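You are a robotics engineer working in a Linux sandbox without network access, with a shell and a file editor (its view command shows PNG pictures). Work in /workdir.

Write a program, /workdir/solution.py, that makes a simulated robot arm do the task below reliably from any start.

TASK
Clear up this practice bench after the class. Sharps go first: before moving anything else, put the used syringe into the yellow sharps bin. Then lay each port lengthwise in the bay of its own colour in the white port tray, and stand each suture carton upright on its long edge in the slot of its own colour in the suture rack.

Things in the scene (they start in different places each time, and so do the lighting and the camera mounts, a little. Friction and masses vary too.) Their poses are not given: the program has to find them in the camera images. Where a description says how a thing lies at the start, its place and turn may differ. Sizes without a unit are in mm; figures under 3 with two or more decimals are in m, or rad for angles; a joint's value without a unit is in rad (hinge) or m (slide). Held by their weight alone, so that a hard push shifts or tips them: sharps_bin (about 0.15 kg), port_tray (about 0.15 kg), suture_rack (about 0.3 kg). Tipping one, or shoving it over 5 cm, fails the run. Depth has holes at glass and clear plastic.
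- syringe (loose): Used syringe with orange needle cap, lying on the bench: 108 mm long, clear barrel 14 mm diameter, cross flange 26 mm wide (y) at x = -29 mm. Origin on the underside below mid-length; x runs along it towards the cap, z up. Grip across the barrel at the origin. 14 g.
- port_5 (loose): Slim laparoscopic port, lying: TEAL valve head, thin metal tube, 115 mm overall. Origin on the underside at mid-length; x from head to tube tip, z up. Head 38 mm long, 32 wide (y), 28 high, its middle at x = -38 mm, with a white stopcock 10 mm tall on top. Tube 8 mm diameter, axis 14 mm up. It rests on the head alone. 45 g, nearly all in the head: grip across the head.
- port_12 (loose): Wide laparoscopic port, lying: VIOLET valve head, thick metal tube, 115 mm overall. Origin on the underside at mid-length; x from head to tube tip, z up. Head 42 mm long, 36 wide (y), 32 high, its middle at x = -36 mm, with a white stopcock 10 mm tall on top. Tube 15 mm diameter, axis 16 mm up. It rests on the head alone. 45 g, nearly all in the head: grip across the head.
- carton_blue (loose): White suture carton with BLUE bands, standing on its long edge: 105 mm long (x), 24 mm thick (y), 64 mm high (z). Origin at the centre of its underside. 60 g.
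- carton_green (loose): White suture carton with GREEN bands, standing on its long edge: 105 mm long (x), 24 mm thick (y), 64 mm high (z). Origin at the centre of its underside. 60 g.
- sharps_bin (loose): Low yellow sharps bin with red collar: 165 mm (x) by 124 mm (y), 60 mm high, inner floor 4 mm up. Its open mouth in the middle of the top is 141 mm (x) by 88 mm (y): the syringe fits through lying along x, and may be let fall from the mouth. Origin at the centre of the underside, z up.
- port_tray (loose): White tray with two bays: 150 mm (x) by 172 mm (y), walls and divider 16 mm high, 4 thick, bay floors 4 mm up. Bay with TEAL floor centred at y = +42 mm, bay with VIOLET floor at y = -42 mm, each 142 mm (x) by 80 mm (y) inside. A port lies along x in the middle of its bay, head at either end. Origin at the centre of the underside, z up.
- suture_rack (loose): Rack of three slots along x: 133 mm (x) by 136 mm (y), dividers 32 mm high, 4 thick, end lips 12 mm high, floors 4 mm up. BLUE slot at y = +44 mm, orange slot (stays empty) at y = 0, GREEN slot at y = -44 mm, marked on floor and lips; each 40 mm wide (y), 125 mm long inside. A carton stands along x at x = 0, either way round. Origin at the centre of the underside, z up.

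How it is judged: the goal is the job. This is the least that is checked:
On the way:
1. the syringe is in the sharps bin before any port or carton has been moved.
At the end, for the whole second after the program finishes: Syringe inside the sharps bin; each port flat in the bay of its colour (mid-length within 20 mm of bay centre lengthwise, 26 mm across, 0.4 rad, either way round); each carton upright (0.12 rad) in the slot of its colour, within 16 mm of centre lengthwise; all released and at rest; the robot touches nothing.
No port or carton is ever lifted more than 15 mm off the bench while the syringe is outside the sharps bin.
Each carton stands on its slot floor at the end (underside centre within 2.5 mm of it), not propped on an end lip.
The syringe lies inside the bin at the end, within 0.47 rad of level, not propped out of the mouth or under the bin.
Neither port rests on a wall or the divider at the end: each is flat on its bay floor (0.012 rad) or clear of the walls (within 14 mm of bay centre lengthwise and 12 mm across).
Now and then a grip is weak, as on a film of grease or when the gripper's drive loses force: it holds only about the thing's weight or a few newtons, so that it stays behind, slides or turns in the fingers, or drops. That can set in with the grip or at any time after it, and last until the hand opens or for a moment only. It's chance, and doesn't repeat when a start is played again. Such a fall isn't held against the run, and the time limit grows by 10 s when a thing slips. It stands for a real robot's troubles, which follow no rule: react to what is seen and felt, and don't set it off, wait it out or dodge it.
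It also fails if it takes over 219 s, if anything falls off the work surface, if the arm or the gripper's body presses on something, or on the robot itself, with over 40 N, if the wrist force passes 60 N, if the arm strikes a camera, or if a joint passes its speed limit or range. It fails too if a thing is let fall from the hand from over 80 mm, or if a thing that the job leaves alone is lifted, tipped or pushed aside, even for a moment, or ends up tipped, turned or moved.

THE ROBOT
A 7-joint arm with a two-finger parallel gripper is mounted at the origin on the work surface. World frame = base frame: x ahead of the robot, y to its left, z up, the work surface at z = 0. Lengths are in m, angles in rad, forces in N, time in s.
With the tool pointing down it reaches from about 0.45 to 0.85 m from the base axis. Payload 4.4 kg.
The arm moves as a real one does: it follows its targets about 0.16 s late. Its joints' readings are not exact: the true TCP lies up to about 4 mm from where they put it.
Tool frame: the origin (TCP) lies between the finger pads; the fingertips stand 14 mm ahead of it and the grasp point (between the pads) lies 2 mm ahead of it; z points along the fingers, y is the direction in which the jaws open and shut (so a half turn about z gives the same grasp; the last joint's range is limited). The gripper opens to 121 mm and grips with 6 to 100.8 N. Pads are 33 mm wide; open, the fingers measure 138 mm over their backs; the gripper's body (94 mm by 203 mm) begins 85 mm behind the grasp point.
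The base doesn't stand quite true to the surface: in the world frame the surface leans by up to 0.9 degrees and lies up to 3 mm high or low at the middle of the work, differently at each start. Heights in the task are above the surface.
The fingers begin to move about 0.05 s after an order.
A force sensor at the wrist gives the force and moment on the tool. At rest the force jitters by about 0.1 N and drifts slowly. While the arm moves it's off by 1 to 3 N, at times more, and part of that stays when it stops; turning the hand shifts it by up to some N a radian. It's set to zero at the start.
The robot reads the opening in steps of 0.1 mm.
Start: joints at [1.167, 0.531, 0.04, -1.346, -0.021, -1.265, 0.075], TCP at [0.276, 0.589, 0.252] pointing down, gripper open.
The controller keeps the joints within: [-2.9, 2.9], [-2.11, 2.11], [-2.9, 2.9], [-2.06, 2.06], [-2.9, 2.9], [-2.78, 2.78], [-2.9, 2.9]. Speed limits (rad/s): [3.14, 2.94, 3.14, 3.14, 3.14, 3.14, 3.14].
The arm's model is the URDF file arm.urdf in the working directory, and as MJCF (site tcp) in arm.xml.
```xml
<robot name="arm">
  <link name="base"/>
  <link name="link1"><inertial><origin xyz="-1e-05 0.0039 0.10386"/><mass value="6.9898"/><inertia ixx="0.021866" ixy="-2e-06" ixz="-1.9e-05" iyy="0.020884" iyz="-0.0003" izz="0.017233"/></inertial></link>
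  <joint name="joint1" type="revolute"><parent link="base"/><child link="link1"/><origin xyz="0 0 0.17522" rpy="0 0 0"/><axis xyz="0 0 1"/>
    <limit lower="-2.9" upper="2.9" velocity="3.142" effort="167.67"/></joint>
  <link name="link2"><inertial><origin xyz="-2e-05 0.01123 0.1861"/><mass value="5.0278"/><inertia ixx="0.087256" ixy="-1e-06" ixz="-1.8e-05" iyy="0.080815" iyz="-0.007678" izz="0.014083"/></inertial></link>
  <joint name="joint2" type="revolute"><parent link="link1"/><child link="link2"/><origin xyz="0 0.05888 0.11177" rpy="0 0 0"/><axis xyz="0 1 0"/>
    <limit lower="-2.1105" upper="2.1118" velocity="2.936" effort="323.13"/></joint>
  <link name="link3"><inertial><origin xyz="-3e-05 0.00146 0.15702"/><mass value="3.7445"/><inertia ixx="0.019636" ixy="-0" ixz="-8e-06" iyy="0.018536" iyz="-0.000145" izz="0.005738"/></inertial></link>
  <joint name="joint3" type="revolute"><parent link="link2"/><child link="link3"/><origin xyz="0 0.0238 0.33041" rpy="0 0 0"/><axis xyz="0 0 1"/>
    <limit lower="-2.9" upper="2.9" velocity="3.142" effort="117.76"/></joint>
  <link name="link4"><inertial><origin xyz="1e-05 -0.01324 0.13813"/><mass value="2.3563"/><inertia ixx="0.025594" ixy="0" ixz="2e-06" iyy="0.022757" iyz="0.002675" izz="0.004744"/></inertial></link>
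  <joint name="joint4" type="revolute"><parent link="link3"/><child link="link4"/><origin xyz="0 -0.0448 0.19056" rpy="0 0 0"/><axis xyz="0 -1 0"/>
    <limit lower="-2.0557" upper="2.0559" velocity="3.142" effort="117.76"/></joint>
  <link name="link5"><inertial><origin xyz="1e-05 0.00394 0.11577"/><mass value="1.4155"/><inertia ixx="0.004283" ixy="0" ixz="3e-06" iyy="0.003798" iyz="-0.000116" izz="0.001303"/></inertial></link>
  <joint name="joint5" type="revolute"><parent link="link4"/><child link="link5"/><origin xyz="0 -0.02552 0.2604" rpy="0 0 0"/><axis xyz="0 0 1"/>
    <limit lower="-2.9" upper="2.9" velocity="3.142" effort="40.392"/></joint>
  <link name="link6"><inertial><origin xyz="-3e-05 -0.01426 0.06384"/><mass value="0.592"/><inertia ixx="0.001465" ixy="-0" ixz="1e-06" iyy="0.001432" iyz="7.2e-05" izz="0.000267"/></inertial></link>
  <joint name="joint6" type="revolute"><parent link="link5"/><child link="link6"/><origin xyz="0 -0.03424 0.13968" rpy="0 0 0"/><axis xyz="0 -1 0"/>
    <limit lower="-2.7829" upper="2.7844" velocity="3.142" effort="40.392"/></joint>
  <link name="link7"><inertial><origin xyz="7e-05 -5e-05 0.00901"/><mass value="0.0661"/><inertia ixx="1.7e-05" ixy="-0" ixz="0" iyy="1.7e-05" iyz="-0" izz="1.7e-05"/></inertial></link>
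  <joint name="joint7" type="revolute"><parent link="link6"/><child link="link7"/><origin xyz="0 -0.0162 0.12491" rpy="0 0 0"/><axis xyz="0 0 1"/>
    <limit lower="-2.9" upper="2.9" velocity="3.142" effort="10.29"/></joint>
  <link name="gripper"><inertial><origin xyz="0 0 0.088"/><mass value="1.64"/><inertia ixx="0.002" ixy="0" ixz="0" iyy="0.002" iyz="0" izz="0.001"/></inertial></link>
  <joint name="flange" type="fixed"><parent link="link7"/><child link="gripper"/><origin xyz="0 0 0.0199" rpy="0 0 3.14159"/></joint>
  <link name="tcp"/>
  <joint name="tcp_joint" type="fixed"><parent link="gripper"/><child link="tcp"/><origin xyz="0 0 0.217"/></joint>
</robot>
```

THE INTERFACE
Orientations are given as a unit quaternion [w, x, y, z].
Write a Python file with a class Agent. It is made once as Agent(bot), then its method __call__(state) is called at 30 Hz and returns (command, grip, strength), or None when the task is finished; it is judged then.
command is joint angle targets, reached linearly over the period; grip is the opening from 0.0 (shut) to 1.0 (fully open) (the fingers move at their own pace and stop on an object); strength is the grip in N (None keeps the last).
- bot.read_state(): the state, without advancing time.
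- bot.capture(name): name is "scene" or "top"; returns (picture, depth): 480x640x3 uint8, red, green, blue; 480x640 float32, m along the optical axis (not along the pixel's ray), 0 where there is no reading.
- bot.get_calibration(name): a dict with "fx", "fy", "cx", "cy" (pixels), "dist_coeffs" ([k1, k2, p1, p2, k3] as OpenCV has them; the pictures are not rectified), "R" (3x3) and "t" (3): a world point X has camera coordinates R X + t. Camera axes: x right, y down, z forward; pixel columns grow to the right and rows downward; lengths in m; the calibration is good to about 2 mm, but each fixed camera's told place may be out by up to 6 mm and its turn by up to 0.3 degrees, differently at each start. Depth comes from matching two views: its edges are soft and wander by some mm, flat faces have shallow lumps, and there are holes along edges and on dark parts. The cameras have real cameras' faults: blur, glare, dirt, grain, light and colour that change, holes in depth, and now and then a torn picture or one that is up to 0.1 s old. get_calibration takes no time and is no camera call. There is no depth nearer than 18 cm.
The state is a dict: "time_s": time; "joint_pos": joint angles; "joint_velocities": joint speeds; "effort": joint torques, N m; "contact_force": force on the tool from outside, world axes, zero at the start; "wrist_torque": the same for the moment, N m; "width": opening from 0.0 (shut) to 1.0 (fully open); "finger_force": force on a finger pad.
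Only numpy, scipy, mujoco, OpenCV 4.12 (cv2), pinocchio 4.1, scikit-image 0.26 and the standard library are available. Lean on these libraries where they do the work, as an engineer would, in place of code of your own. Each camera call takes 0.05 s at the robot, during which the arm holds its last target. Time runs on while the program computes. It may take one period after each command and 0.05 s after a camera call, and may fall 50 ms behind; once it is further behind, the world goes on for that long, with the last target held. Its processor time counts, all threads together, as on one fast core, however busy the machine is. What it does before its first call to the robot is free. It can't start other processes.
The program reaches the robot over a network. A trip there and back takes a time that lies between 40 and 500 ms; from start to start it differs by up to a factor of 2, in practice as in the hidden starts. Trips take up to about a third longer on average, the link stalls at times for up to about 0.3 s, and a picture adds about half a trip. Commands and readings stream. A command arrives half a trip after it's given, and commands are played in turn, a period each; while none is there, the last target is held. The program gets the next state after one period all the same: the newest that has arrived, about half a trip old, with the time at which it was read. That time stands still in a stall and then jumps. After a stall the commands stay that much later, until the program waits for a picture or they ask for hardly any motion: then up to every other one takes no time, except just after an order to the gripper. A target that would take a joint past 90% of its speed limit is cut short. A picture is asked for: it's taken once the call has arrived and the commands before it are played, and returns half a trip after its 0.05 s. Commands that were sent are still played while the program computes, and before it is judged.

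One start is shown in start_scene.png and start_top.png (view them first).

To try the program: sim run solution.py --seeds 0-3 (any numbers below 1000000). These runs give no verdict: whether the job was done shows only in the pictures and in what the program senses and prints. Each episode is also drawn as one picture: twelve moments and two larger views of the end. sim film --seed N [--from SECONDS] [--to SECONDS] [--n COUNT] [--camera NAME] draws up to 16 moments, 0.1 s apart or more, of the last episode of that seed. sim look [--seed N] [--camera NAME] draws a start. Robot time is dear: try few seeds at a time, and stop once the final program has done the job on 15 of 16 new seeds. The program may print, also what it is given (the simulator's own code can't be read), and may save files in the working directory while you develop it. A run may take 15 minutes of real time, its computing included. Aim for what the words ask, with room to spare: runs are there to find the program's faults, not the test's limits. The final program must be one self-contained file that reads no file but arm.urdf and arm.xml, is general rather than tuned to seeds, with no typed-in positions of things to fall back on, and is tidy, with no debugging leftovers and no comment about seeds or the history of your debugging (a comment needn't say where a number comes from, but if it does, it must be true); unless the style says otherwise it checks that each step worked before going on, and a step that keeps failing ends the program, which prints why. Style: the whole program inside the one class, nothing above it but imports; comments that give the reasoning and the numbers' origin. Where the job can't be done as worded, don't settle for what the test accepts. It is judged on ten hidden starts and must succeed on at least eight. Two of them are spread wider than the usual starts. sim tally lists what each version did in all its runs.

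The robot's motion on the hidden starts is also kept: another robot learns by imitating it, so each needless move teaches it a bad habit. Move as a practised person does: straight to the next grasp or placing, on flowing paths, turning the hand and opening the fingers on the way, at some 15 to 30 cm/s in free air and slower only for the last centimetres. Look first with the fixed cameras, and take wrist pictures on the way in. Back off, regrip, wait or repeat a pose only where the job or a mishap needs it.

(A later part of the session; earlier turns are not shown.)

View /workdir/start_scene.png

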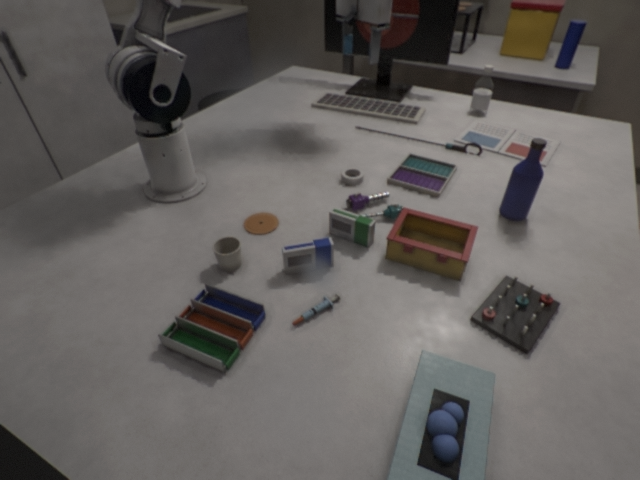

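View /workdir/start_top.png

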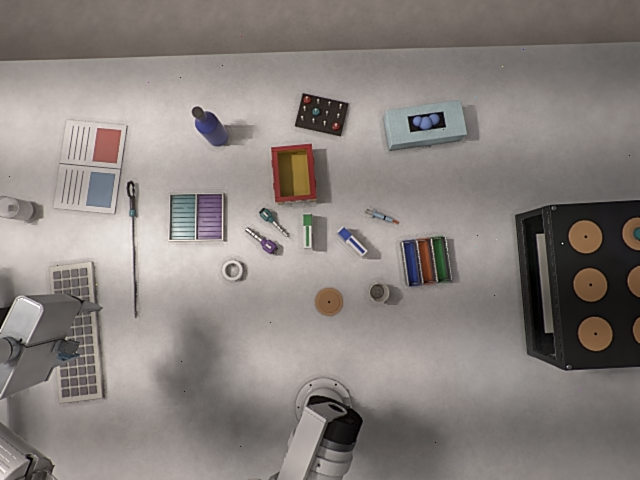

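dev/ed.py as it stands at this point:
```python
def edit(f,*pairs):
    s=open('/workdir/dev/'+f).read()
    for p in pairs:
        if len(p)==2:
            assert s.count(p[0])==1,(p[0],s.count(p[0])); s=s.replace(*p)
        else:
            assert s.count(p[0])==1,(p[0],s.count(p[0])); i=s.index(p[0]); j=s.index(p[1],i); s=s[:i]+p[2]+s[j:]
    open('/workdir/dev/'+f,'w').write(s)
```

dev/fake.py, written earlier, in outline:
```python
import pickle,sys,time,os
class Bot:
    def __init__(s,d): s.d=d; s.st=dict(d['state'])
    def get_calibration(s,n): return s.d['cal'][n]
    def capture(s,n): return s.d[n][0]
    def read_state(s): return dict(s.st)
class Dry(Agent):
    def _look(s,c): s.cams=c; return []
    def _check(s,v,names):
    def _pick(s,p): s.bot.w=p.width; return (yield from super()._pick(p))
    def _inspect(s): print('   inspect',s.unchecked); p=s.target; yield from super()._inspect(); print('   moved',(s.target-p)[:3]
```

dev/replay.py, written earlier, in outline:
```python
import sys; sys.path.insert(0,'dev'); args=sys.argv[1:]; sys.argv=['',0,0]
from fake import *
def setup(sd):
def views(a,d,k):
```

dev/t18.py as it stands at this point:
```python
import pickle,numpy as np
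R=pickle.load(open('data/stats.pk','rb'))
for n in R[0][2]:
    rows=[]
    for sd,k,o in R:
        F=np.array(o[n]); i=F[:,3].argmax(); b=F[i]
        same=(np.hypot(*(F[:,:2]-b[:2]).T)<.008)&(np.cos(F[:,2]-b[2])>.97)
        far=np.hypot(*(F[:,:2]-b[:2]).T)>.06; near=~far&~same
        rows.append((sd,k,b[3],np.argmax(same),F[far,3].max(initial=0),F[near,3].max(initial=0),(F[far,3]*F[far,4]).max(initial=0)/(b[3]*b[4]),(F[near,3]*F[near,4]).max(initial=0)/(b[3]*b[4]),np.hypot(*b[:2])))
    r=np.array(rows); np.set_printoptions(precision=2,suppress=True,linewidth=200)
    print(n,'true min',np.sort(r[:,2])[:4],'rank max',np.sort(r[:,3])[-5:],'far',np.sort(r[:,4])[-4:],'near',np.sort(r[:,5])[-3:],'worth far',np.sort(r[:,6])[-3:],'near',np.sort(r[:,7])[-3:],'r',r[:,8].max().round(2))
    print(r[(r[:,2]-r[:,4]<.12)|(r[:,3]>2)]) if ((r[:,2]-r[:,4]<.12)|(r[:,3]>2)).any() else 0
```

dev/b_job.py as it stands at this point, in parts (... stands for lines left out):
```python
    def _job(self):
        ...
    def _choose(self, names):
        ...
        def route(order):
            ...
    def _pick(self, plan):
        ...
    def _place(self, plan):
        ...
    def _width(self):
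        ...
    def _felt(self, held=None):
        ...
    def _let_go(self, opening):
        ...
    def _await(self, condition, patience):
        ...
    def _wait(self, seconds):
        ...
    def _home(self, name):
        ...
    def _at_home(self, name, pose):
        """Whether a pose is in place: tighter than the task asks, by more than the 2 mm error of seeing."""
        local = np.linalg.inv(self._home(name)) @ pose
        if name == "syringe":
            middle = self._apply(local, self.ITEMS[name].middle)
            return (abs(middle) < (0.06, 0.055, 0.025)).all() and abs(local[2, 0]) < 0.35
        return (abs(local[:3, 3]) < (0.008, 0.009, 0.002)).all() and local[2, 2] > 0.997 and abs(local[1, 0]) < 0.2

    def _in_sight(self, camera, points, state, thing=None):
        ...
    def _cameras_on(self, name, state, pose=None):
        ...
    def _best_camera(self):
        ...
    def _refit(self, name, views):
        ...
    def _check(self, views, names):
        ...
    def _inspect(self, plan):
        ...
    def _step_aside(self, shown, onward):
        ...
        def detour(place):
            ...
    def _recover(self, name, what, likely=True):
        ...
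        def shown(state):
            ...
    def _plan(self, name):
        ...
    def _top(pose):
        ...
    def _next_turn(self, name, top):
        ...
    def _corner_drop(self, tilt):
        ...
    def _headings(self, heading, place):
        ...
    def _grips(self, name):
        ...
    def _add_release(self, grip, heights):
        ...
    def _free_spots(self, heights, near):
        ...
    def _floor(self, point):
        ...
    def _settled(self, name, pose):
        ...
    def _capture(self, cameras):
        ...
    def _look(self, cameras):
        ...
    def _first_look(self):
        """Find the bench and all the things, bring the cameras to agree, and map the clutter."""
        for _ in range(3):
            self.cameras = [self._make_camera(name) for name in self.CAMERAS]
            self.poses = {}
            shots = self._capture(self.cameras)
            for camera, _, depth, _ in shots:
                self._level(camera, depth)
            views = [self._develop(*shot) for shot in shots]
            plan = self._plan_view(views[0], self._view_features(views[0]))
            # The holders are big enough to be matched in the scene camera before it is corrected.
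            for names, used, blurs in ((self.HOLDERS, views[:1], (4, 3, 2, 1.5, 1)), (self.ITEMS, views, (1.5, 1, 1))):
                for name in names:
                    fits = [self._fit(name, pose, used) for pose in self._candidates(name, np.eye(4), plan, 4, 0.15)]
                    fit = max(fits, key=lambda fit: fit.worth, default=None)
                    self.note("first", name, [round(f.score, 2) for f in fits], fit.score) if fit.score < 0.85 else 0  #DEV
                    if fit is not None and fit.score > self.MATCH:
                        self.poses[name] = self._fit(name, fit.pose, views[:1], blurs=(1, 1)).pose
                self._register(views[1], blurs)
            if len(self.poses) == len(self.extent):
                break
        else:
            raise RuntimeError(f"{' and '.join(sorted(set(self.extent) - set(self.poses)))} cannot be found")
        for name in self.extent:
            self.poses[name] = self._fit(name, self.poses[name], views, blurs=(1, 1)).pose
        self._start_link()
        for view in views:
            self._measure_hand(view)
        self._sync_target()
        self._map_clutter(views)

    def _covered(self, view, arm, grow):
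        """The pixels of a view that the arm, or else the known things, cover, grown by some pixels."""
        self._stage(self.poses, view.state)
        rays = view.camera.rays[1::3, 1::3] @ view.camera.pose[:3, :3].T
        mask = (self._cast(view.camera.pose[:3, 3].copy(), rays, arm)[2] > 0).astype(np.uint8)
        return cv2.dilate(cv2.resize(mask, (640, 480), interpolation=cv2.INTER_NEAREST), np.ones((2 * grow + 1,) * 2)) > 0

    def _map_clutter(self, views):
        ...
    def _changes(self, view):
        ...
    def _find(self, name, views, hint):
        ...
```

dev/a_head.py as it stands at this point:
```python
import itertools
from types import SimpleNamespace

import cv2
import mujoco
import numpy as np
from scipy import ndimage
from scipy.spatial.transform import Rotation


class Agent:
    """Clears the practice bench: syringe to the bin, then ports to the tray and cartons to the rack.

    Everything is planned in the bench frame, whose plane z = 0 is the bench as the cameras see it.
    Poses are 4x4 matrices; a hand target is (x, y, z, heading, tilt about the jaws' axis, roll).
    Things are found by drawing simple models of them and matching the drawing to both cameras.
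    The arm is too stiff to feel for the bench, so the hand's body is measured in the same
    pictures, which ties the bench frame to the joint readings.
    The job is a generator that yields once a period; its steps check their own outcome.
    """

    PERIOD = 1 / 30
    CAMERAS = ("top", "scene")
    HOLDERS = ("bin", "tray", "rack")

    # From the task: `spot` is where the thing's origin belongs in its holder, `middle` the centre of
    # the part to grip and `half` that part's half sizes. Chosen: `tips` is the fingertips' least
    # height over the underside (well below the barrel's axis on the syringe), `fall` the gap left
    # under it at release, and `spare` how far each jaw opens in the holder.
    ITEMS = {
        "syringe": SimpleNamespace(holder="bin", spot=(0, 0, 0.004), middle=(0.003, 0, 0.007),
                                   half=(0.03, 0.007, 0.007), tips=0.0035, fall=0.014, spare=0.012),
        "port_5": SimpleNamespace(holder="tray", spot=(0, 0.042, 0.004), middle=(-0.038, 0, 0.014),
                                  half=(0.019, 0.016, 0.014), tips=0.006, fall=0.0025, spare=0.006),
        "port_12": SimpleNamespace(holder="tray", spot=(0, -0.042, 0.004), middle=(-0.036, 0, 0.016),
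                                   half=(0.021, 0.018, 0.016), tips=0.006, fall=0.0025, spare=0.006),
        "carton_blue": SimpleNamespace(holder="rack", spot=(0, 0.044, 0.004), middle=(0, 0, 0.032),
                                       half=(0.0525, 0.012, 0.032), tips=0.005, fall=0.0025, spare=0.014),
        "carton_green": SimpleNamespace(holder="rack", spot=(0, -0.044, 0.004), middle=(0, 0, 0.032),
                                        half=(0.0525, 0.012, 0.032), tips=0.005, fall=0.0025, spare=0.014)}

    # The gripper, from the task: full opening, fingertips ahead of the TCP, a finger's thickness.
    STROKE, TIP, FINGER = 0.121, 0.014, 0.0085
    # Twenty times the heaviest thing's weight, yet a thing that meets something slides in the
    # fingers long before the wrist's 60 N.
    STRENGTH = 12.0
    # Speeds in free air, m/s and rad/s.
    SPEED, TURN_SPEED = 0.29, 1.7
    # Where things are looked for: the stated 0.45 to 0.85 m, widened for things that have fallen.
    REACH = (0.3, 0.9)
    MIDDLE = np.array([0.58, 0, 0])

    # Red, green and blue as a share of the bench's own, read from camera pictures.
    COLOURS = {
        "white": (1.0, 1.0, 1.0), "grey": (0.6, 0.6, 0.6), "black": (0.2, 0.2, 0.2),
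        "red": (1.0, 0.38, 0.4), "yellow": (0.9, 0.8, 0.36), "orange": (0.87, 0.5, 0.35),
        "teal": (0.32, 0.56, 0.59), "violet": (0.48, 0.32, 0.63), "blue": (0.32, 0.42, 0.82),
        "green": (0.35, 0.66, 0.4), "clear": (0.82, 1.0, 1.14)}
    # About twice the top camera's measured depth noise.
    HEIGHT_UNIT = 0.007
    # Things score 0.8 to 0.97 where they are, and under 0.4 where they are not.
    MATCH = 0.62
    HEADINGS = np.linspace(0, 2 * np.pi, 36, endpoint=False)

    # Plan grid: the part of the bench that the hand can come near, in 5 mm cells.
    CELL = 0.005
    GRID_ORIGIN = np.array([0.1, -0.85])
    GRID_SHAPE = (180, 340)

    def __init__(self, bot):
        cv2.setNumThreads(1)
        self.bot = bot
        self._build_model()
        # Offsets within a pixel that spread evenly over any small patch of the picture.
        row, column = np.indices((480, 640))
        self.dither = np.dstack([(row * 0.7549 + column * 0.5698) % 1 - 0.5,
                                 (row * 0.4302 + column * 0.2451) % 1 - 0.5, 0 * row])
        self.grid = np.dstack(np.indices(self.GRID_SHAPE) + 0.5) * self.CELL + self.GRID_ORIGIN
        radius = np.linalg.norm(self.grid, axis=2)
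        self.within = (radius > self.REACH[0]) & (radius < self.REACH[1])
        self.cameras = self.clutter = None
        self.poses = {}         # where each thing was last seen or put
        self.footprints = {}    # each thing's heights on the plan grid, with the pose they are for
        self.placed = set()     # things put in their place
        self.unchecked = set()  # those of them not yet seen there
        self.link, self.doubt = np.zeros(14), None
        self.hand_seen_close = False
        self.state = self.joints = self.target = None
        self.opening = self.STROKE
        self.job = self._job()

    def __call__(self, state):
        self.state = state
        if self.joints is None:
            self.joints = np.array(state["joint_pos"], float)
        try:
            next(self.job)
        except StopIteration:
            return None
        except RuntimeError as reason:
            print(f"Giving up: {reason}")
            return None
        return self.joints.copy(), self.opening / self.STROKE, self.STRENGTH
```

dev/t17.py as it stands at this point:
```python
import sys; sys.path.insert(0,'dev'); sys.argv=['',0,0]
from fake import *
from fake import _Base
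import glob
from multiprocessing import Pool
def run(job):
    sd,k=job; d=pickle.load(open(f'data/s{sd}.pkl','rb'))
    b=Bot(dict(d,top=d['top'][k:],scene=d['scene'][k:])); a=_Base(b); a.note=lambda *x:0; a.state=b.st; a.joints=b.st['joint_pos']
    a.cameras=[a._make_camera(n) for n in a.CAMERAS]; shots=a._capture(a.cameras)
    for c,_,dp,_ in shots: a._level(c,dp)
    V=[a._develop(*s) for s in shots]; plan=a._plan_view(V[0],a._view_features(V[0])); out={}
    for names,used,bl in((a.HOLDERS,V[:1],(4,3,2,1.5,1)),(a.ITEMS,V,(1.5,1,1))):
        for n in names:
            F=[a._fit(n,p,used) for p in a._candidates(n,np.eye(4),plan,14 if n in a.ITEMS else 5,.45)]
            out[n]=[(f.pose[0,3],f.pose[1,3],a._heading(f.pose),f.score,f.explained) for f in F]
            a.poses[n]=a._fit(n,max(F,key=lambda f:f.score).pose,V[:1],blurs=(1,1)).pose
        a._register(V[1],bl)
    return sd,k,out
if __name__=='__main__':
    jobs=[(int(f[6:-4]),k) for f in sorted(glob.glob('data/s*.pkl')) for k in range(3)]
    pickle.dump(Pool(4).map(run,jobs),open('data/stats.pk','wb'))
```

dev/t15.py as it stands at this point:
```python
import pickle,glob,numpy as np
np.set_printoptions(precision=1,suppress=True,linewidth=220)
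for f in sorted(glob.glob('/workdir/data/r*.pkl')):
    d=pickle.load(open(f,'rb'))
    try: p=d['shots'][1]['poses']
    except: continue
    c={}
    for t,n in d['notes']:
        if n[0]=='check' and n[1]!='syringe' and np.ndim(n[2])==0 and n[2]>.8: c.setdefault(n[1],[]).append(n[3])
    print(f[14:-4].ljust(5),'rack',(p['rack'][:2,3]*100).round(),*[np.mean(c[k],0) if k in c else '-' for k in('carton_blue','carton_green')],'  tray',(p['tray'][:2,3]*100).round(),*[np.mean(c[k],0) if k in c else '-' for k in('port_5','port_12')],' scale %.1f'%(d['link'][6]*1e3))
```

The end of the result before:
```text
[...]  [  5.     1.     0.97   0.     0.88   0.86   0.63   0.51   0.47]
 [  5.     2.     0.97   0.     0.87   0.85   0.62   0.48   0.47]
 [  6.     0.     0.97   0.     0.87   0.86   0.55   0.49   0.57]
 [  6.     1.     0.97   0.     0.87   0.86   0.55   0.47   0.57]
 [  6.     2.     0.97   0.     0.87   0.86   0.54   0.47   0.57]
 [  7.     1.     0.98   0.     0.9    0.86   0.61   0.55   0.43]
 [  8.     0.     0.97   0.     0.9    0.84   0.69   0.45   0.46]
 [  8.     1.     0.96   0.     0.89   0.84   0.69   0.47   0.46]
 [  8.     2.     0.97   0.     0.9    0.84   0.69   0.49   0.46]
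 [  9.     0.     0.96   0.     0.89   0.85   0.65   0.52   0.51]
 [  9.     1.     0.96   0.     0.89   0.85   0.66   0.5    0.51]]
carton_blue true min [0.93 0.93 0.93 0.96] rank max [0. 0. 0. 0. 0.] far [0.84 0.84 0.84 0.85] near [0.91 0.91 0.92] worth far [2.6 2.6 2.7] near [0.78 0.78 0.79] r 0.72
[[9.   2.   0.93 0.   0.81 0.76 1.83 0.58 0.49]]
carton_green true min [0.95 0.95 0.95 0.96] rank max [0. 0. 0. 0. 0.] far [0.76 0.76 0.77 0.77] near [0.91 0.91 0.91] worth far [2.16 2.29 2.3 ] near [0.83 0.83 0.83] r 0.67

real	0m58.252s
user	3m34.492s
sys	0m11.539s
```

```bash
cd /workdir && cat > dev/t19.py <<'E'
import pickle,numpy as np,cv2,sys
R=pickle.load(open('data/stats.pk','rb')); ims=[]
for sd in (204,205,206,207):
    d=pickle.load(open(f'data/s{sd}.pkl','rb')); o=[r for r in R if r[0]==sd][0][2]; row=[]
    for cam in('top','scene'):
        im=d[cam][0][0][...,::-1].copy(); c=d['cal'][cam]
        for n,col in(('port_5',(255,255,0)),('port_12',(255,0,255)),('syringe',(0,0,255))):
            for f in sorted(o[n],key=lambda f:-f[3])[:3]:
                p=np.array(c['R'])@[f[0],f[1],0]+c['t']; u=(int(p[0]/p[2]*c['fx']+c['cx']),int(p[1]/p[2]*c['fy']+c['cy']))
                cv2.circle(im,u,2,col,-1)
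        row.append(cv2.resize(im[90:330,140:460],None,fx=2,fy=2,interpolation=cv2.INTER_CUBIC) if cam=='top' else im)
    ims.append(np.hstack(row))
cv2.imwrite('pics/v.png',np.vstack(ims))
E
python dev/t19.py
```

View /workdir/pics/v.png

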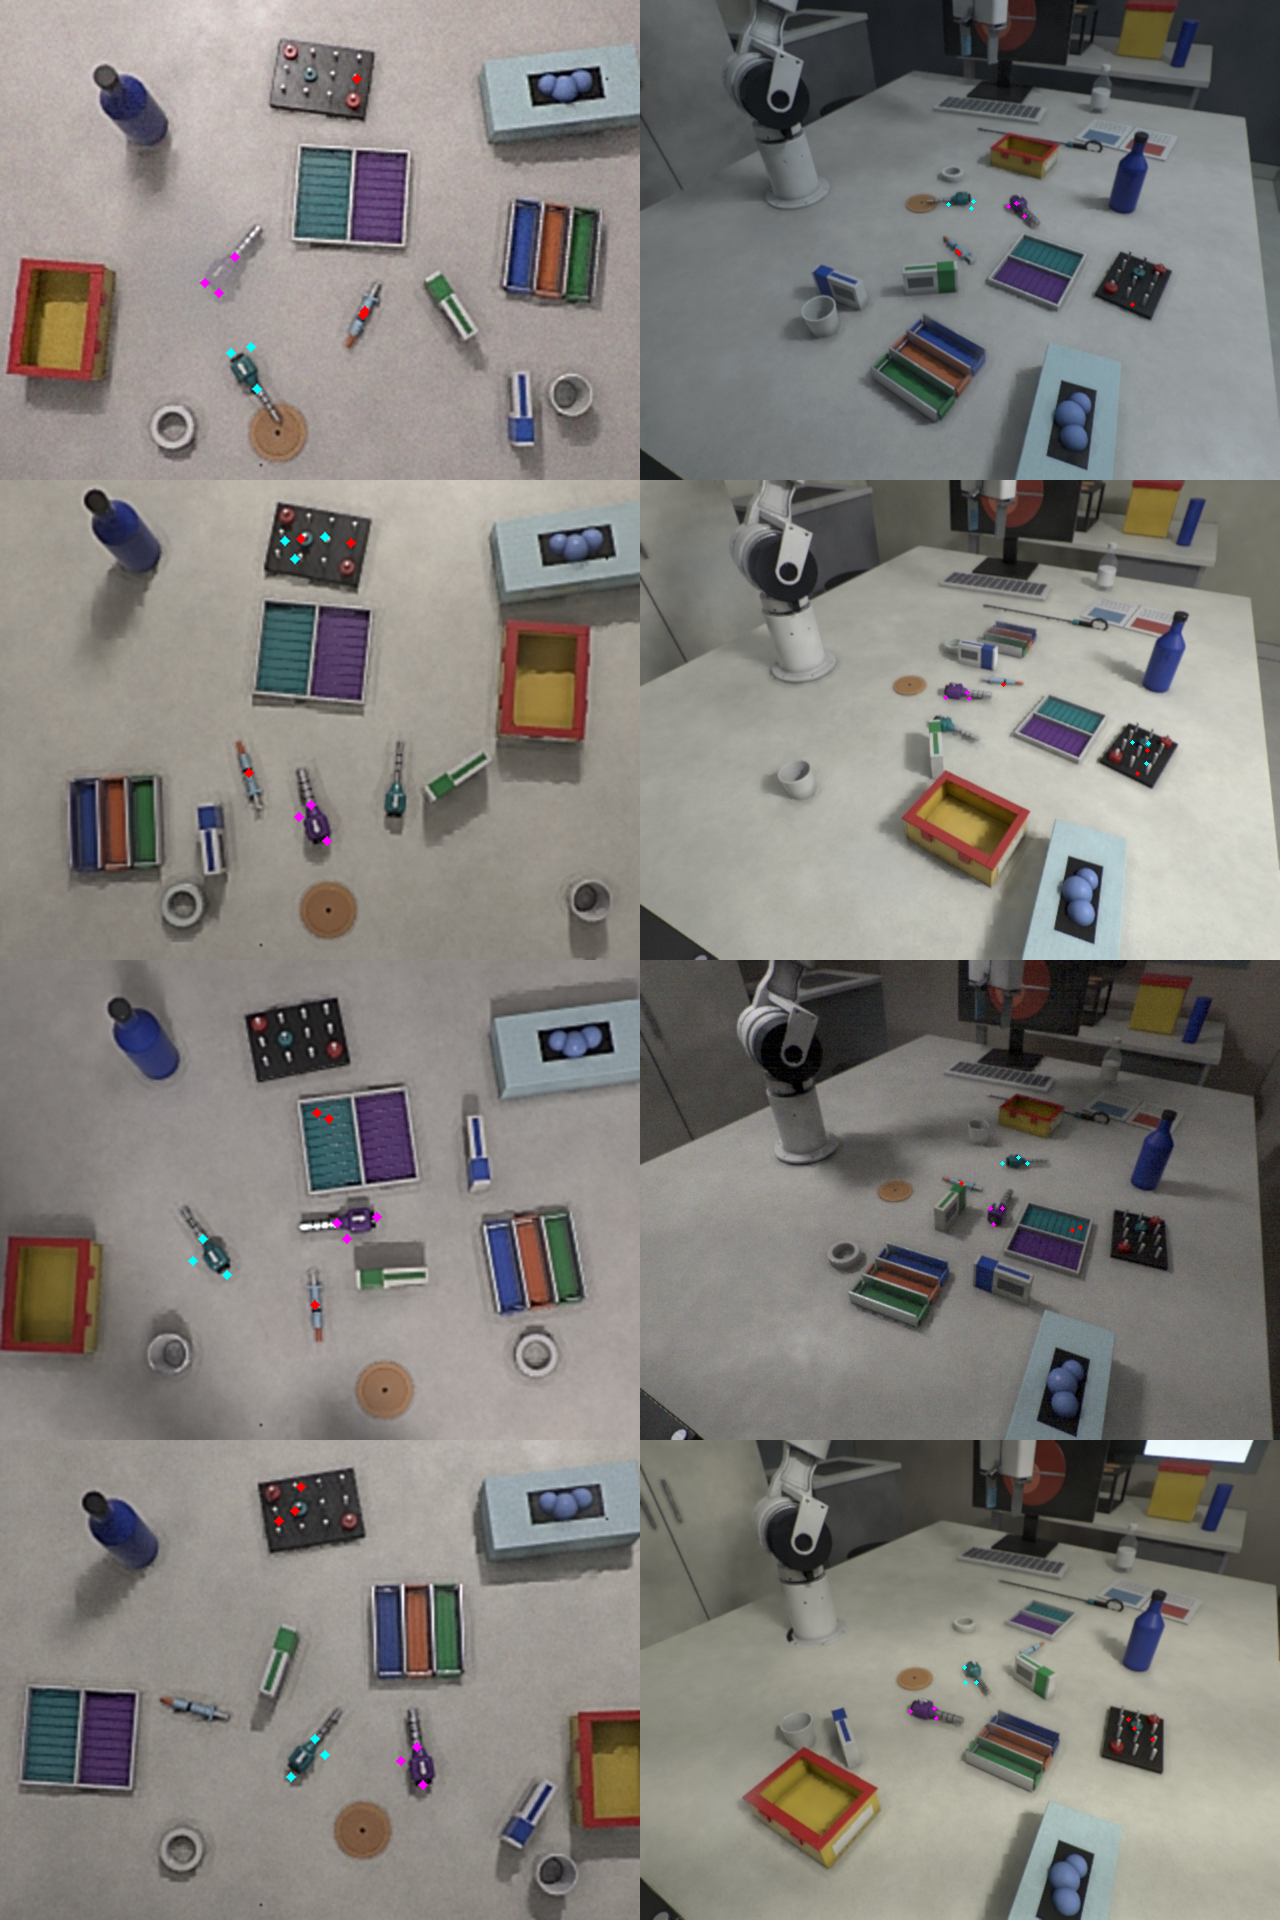

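```bash
cd /workdir && python - <<'E'
import sys; sys.path.insert(0,'dev')
from ed import edit
edit('b_job.py',
('''            plan = self._plan_view(views[0], self._view_features(views[0]))
            # The holders''','''            if len(self.poses) == len''','''            # The holders are big enough to be matched in the scene camera before it is corrected.
            for name in self.HOLDERS:
                self._spot(name, views[:1])
            self._register(views[1], (4, 3, 2, 1.5, 1))
            # Tallest first, so that the drawing allows for what they hide of the others.
            for name in sorted(self.ITEMS, key=lambda name: -self.extent[name][:, 2].max()):
                self._spot(name, views)
            self._register(views[1], (1.5, 1, 1))
'''),
('''    def _covered(self''','''    def _spot(self, name, views):
        """Search the bench for a thing as it lies at the start, and keep its pose if it is found."""
        top = views[0]
        ruled_out = self._covered(top, False, 2)
        if self.ITEMS.get(name) and self.ITEMS[name].holder != "rack":
            # What is raised or dark all over a 70 mm disc (23 pixels) is no port or syringe,
            # though parts of it, like the peg board's rings, may look like one.
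            taken = ((top.height > 0.005) | (top.rgb.mean(2) < 0.5)) & ~ruled_out
            disc = cv2.getStructuringElement(cv2.MORPH_ELLIPSE, (23, 23))
            ruled_out |= cv2.morphologyEx(taken.astype(np.uint8), cv2.MORPH_OPEN, disc) > 0
        plan = self._plan_view(top, self._view_features(top) * ~ruled_out[..., None])
        fits = [self._fit(name, pose, views) for pose in self._candidates(name, np.eye(4), plan, 5, 0.2)]
        fit = max(fits, key=lambda fit: fit.score, default=None)
        self.note("first", name, [(*f.pose[:2, 3].round(3).tolist(), round(float(self._heading(f.pose)), 2), round(f.score, 2), round(f.explained)) for f in fits]) if fit.score < getattr(self, 'LOUD', 0.85) else 0  #DEV
        if fit is not None and fit.score > self.FAIR_MATCH:
            self.poses[name] = self._fit(name, fit.pose, views[:1], blurs=(1, 1)).pose

    def _covered(self'''),
('''(abs(local[:3, 3]) < (0.008, 0.009, 0.002)).all()''','''(abs(local[:3, 3]) < (0.008, 0.012, 0.002)).all()'''),
('''The bounds are tighter than the task's, to allow for errors of seeing.''','''The bounds keep a port clear of the walls and a carton off the end lips.'''))
edit('a_head.py',('tips=0.005, fall=0.0025, spare=0.014),','tips=0.005, fall=0.0035, spare=0.014),'),('tips=0.005, fall=0.0025, spare=0.014)}','tips=0.005, fall=0.0035, spare=0.014)}'))
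E
sed -i 's/tips=0.006, fall=0.0025/tips=0.006, fall=0.003/' dev/a_head.py
cat > dev/t17.py <<'E'
import sys; sys.path.insert(0,'dev'); sys.argv=['',0,0]
from fake import *
from fake import _Base
import glob
from replay import unpack
from multiprocessing import Pool
def run(job):
    f,k=job; d=pickle.load(open(f,'rb')); sd=int(f[6:-4])
    if f[5]=='r':
        unpack(d); s=d['shots'][0]['shots']; d=dict(cal=d['cal'],state=s[0][3],**{x[0]:[x[1:3]] for x in s})
    b=Bot(dict(d,top=d['top'][k:],scene=d['scene'][k:])); a=_Base(b); out={}; a.LOUD=2
    a.note=lambda *x:out.__setitem__(x[1],x[2]) if x[0]=='first' else 0; a.state=b.st; a.joints=b.st['joint_pos']
    t=time.time()
    try: a._first_look()
    except RuntimeError as e: print(sd,k,e)
    return sd,k,out,time.time()-t,a.poses
if __name__=='__main__':
    jobs=[(f,k) for f in sorted(glob.glob('data/s*.pkl')) for k in range(3)]+[(f,0) for f in glob.glob('data/r*.pkl') if int(f[6:-4])>=20]
    pickle.dump(Pool(4).map(run,jobs),open('data/stats.pk','wb'))
E
cat > dev/t18.py <<'E'
import pickle,numpy as np
R=pickle.load(open('data/stats.pk','rb')); np.set_printoptions(precision=2,suppress=True,linewidth=200)
print(len(R),'time',np.percentile([r[3] for r in R],[50,100]))
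for n in R[0][2]:
    rows=[]
    for sd,k,o,*_ in R:
        F=np.array(o[n]); i=F[:,3].argmax(); b=F[i]
        same=(np.hypot(*(F[:,:2]-b[:2]).T)<.015)&(np.cos(F[:,2]-b[2])>.95)
        far=np.hypot(*(F[:,:2]-b[:2]).T)>.11; near=~far&~same
        rows.append((sd,k,b[3],np.argmax(same),F[far,3].max(initial=0)-b[3],F[near,3].max(initial=0)-b[3],(F[near,3]*F[near,4]).max(initial=0)/(b[3]*b[4]),np.hypot(*b[:2])))
    r=np.array(rows)
    print(n,'true min',np.sort(r[:,2])[:4],'rank max',np.sort(r[:,3])[-5:],'far',np.sort(r[:,4])[-3:],'near',np.sort(r[:,5])[-4:],'worth near',np.sort(r[:,6])[-3:],'r',r[:,7].max().round(2))
    bad=(r[:,4]>-.12)|(r[:,3]>1)|(r[:,5]>-.03)|(r[:,2]<.8)
    if bad.any(): print(r[bad])
E
python dev/t17.py; python dev/t18.py
```

```text
122 time [1.31 1.55]
bin true min [0.96 0.96 0.96 0.96] rank max [0. 0. 0. 0. 0.] far [-0.96 -0.96 -0.96] near [0. 0. 0. 0.] worth near [1. 1. 1.] r 0.72
[[  0.     0.     0.98   0.    -0.98   0.     1.     0.62]
 [  0.     1.     0.98   0.    -0.98   0.     1.     0.62]
 [  0.     2.     0.98   0.    -0.98   0.     1.     0.62]
 [  1.     0.     0.98   0.    -0.98   0.     1.     0.66]
 [  1.     1.     0.98   0.    -0.98   0.     1.     0.65]
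 [  1.     2.     0.98   0.    -0.98   0.     1.     0.66]
 [ 10.     0.     0.97   0.    -0.97   0.     1.     0.55]
 [ 10.     1.     0.98   0.    -0.98   0.     1.     0.55]
 [ 10.     2.     0.97   0.    -0.97   0.     1.     0.55]
 [103.     0.     0.98   0.    -0.98   0.     1.     0.68]
 [103.     1.     0.98   0.    -0.98   0.     1.     0.68]
 [103.     2.     0.98   0.    -0.98   0.     1.     0.68]
 [ 11.     0.     0.98   0.    -0.98   0.     1.     0.55]
 [ 11.     1.     0.98   0.    -0.98   0.     1.     0.55]
 [ 11.     2.     0.98   0.    -0.98   0.     1.     0.55]
 [ 12.     0.     0.96   0.    -0.96   0.     1.     0.67]
 [ 12.     1.     0.97   0.    -0.97   0.     1.     0.67]
 [ 12.     2.     0.97   0.    -0.97   0.     1.     0.67]
 [ 13.     0.     0.98   0.    -0.98   0.     1.     0.69]
 [ 13.     1.     0.98   0.    -0.98   0.     1.     0.69]
 [ 13.     2.     0.98   0.    -0.98   0.     1.     0.7 ]
 [ 14.     0.     0.98   0.    -0.98   0.     1.     0.52]
 [ 14.     1.     0.97   0.    -0.97   0.     1.     0.52]
 [ 14.     2.     0.98   0.    -0.98   0.     1.     0.52]
 [ 15.     0.     0.98   0.    -0.98   0.     1.     0.62]
 [ 15.     1.     0.98   0.    -0.98   0.     1.     0.62]
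 [ 15.     2.     0.98   0.    -0.98   0.     1.     0.62]
 [  2.     0.     0.97   0.    -0.97   0.     1.     0.7 ]
 [  2.     1.     0.98   0.    -0.98   0.     1.     0.7 ]
 [  2.     2.     0.98   0.    -0.98   0.     1.     0.7 ]
 [200.     0.     0.98   0.    -0.98   0.     1.     0.71]
 [200.     1.     0.98   0.    -0.98   0.     1.     0.71]
 [200.     2.     0.97   0.    -0.97   0.     1.     0.71]
 [201.     0.     0.97   0.    -0.97   0.     1.     0.62]
 [201.     1.     0.97   0.    -0.97   0.     1.     0.62]
 [201.     2.     0.97   0.    -0.97   0.     1.     0.62]
 [202.     0.     0.97   0.    -0.97   0.     1.     0.65]
 [202.     1.     0.97   0.    -0.97   0.     1.     0.65]
 [202.     2.     0.97   0.    -0.97   0.     1.     0.65]
 [203.     0.     0.98   0.    -0.98   0.     1.     0.58]
 [203.     1.     0.98   0.    -0.98   0.     1.     0.57]
 [203.     2.     0.98   0.    -0.98   0.     1.     0.57]
 [204.     0.     0.97   0.    -0.97   0.     1.     0.66]
 [204.     1.     0.97   0.    -0.97   0.     1.     0.66]
 [204.     2.     0.97   0.    -0.97   0.     1.     0.66]
 [205.     0.     0.98   0.    -0.98   0.     1.     0.71]
 [205.     1.     0.98   0.    -0.98   0.     1.     0.71]
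 [205.     2.     0.98   0.    -0.98   0.     1.     0.71]
 [206.     0.     0.98   0.    -0.98   0.     1.     0.67]
 [206.     1.     0.98   0.    -0.98   0.     1.     0.67]
 [206.     2.     0.98   0.    -0.98   0.     1.     0.67]
 [207.     0.     0.97   0.    -0.97   0.     1.     0.61]
 [207.     1.     0.97   0.    -0.97   0.     1.     0.61]
 [207.     2.     0.97   0.    -0.97   0.     1.     0.61]
 [208.     0.     0.98   0.    -0.98   0.     1.     0.64]
 [208.     1.     0.98   0.    -0.98   0.     1.     0.64]
 [208.     2.     0.98   0.    -0.98   0.     1.     0.64]
 [209.     0.     0.98   0.    -0.98   0.     1.     0.72]
 [209.     1.     0.98   0.    -0.98   0.     1.     0.72]
 [209.     2.     0.98   0.    -0.98   0.     1.     0.72]
 [210.     0.     0.97   0.    -0.97   0.     1.     0.7 ]
 [210.     1.     0.97   0.    -0.97   0.     1.     0.7 ]
 [210.     2.     0.97   0.    -0.97   0.     1.     0.7 ]
 [211.     0.     0.97   0.    -0.97   0.     1.     0.67]
 [211.     1.     0.97   0.    -0.97   0.     1.     0.67]
 [211.     2.     0.98   0.    -0.98   0.     1.     0.67]
 [212.     0.     0.96   0.    -0.96   0.     1.     0.62]
 [212.     1.     0.96   0.    -0.96   0.     1.     0.62]
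 [212.     2.     0.96   0.    -0.96   0.     1.     0.62]
 [213.     0.     0.98   0.    -0.98   0.     1.     0.65]
 [213.     1.     0.97   0.    -0.97   0.     1.     0.65]
 [213.     2.     0.98   0.    -0.98   0.     1.     0.65]
 [214.     0.     0.98   0.    -0.98   0.     1.     0.57]
 [214.     1.     0.98   0.    -0.98   0.     1.     0.57]
 [214.     2.     0.98   0.    -0.98   0.     1.     0.57]
 [215.     0.     0.97   0.    -0.97   0.     1.     0.71]
 [215.     1.     0.98   0.    -0.98   0.     1.     0.71]
 [215.     2.     0.98   0.    -0.98   0.     1.     0.71]
 [216.     0.     0.97   0.    -0.97   0.     1.     0.7 ]
 [216.     1.     0.97   0.    -0.97   0.     1.     0.7 ]
 [216.     2.     0.97   0.    -0.97   0.     1.     0.7 ]
 [217.     0.     0.98   0.    -0.98   0.     1.     0.6 ]
 [217.     1.     0.98   0.    -0.98   0.     1.     0.6 ]
 [217.     2.     0.98   0.    -0.98   0.     1.     0.6 ]
 [218.     0.     0.96   0.    -0.96   0.     1.     0.56]
 [218.     1.     0.96   0.    -0.96   0.     1.     0.56]
 [218.     2.     0.96   0.    -0.96   0.     1.     0.56]
 [219.     0.     0.98   0.    -0.98   0.     1.     0.66]
 [219.     1.     0.98   0.    -0.98   0.     1.     0.66]
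 [219.     2.     0.98   0.    -0.98   0.     1.     0.66]
 [  3.     0.     0.97   0.    -0.97   0.     1.     0.53]
 [  3.     1.     0.97   0.    -0.97   0.     1.     0.53]
 [  3.     2.     0.97   0.    -0.97   0.     1.     0.53]
 [  4.     0.     0.97   0.    -0.97   0.     1.     0.7 ]
 [  4.     1.     0.97   0.    -0.97   0.     1.     0.7 ]
 [  4.     2.     0.97   0.    -0.97   0.     1.     0.7 ]
 [  5.     0.     0.98   0.    -0.98   0.     1.     0.69]
 [  5.     1.     0.98   0.    -0.98   0.     1.     0.69]
 [  5.     2.     0.98   0.    -0.98   0.     1.     0.69]
 [  6.     0.     0.97   0.    -0.97   0.     1.     0.7 ]
 [  6.     1.     0.98   0.    -0.98   0.     1.     0.7 ]
 [  6.     2.     0.97   0.    -0.97   0.     1.     0.7 ]
 [  7.     0.     0.98   0.    -0.98   0.     1.     0.7 ]
 [  7.     1.     0.97   0.    -0.97   0.     1.     0.7 ]
 [  7.     2.     0.98   0.    -0.98   0.     1.     0.7 ]
 [  8.     0.     0.98   0.    -0.98   0.     1.     0.68]
 [  8.     1.     0.98   0.    -0.98   0.     1.     0.68]
 [  8.     2.     0.98   0.    -0.98   0.     1.     0.68]
 [  9.     0.     0.98   0.    -0.98   0.     1.     0.71]
 [  9.     1.     0.98   0.    -0.98   0.     1.     0.71]
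 [  9.     2.     0.98   0.    -0.98   0.     1.     0.71]
 [ 34.     0.     0.97   0.    -0.97   0.     1.     0.7 ]
 [100.     0.     0.98   0.    -0.98   0.     1.     0.68]
 [ 20.     0.     0.98   0.    -0.98   0.     1.     0.59]
 [ 22.     0.     0.98   0.    -0.98   0.     1.     0.61]
 [ 32.     0.     0.98   0.    -0.98   0.     1.     0.69]
 [ 30.     0.     0.97   0.    -0.97   0.     1.     0.69]
 [ 23.     0.     0.98   0.    -0.98   0.     1.     0.57]
 [ 33.     0.     0.97   0.    -0.97   0.     1.     0.69]
 [ 21.     0.     0.98   0.    -0.98   0.     1.     0.52]
 [ 26.     0.     0.97   0.    -0.97   0.     1.     0.68]
 [ 31.     0.     0.97   0.    -0.97   0.     1.     0.7 ]]
tray true min [0.9  0.91 0.92 0.92] rank max [0. 0. 0. 0. 0.] far [-0.92 -0.91 -0.9 ] near [-0.92 -0.92 -0.91 -0.9 ] worth near [0. 0. 0.] r 0.72
rack true min [0.9  0.9  0.91 0.91] rank max [0. 0. 0. 0. 0.] far [-0.91 -0.9  -0.9 ] near [-0.1  -0.1  -0.1  -0.08] worth near [0.53 0.57 0.6 ] r 0.72
carton_blue true min [0.93 0.93 0.93 0.95] rank max [0. 0. 0. 0. 0.] far [-0.14 -0.14 -0.13] near [-0.07 -0.07 -0.07 -0.07] worth near [0.77 0.78 0.79] r 0.72
carton_green true min [0.95 0.95 0.95 0.95] rank max [0. 0. 0. 0. 0.] far [-0.95 -0.95 -0.95] near [-0.08 -0.07 -0.07 -0.06] worth near [0.82 0.82 0.83] r 0.71
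port_12 true min [0.93 0.93 0.93 0.94] rank max [0. 0. 0. 0. 0.] far [-0.93 -0.93 -0.93] near [-0.04 -0.04 -0.04 -0.04] worth near [0.75 0.75 0.76] r 0.71
port_5 true min [0.9  0.91 0.91 0.91] rank max [0. 0. 0. 0. 0.] far [-0.53 -0.44 -0.38] near [-0.02 -0.02 -0.02  0.  ] worth near [1.17 1.23 1.27] r 0.71
[[ 12.     0.     0.96   0.    -0.96  -0.03   0.84   0.66]
 [ 13.     2.     0.94   0.    -0.94  -0.03   0.74   0.44]
 [ 15.     1.     0.91   0.    -0.91  -0.02   0.92   0.58]
 [203.     0.     0.96   0.    -0.96  -0.03   0.82   0.71]
 [204.     1.     0.92   0.    -0.92  -0.02   1.17   0.49]
 [204.     2.     0.9    0.    -0.9    0.     1.27   0.49]
 [206.     0.     0.96   0.    -0.96  -0.03   0.83   0.62]
 [206.     1.     0.96   0.    -0.96  -0.02   0.86   0.62]
 [  7.     0.     0.96   0.    -0.96  -0.03   0.84   0.6 ]]
syringe true min [0.68 0.72 0.73 0.73] rank max [0. 0. 0. 0. 0.] far [-0.68 -0.3  -0.29] near [-0.17 -0.16 -0.15 -0.08] worth near [0.47 0.48 0.52] r 0.71
[[ 11.     0.     0.74   0.    -0.74  -0.74   0.     0.5 ]
 [ 11.     1.     0.76   0.    -0.76  -0.08   0.47   0.49]
 [ 11.     2.     0.73   0.    -0.73  -0.73   0.     0.5 ]
 [206.     1.     0.68   0.    -0.68  -0.68   0.     0.46]
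 [206.     2.     0.79   0.    -0.79  -0.79   0.     0.47]
 [217.     0.     0.73   0.    -0.73  -0.73   0.     0.5 ]
 [217.     1.     0.72   0.    -0.72  -0.72   0.     0.5 ]
 [217.     2.     0.75   0.    -0.75  -0.75   0.     0.5 ]]
```

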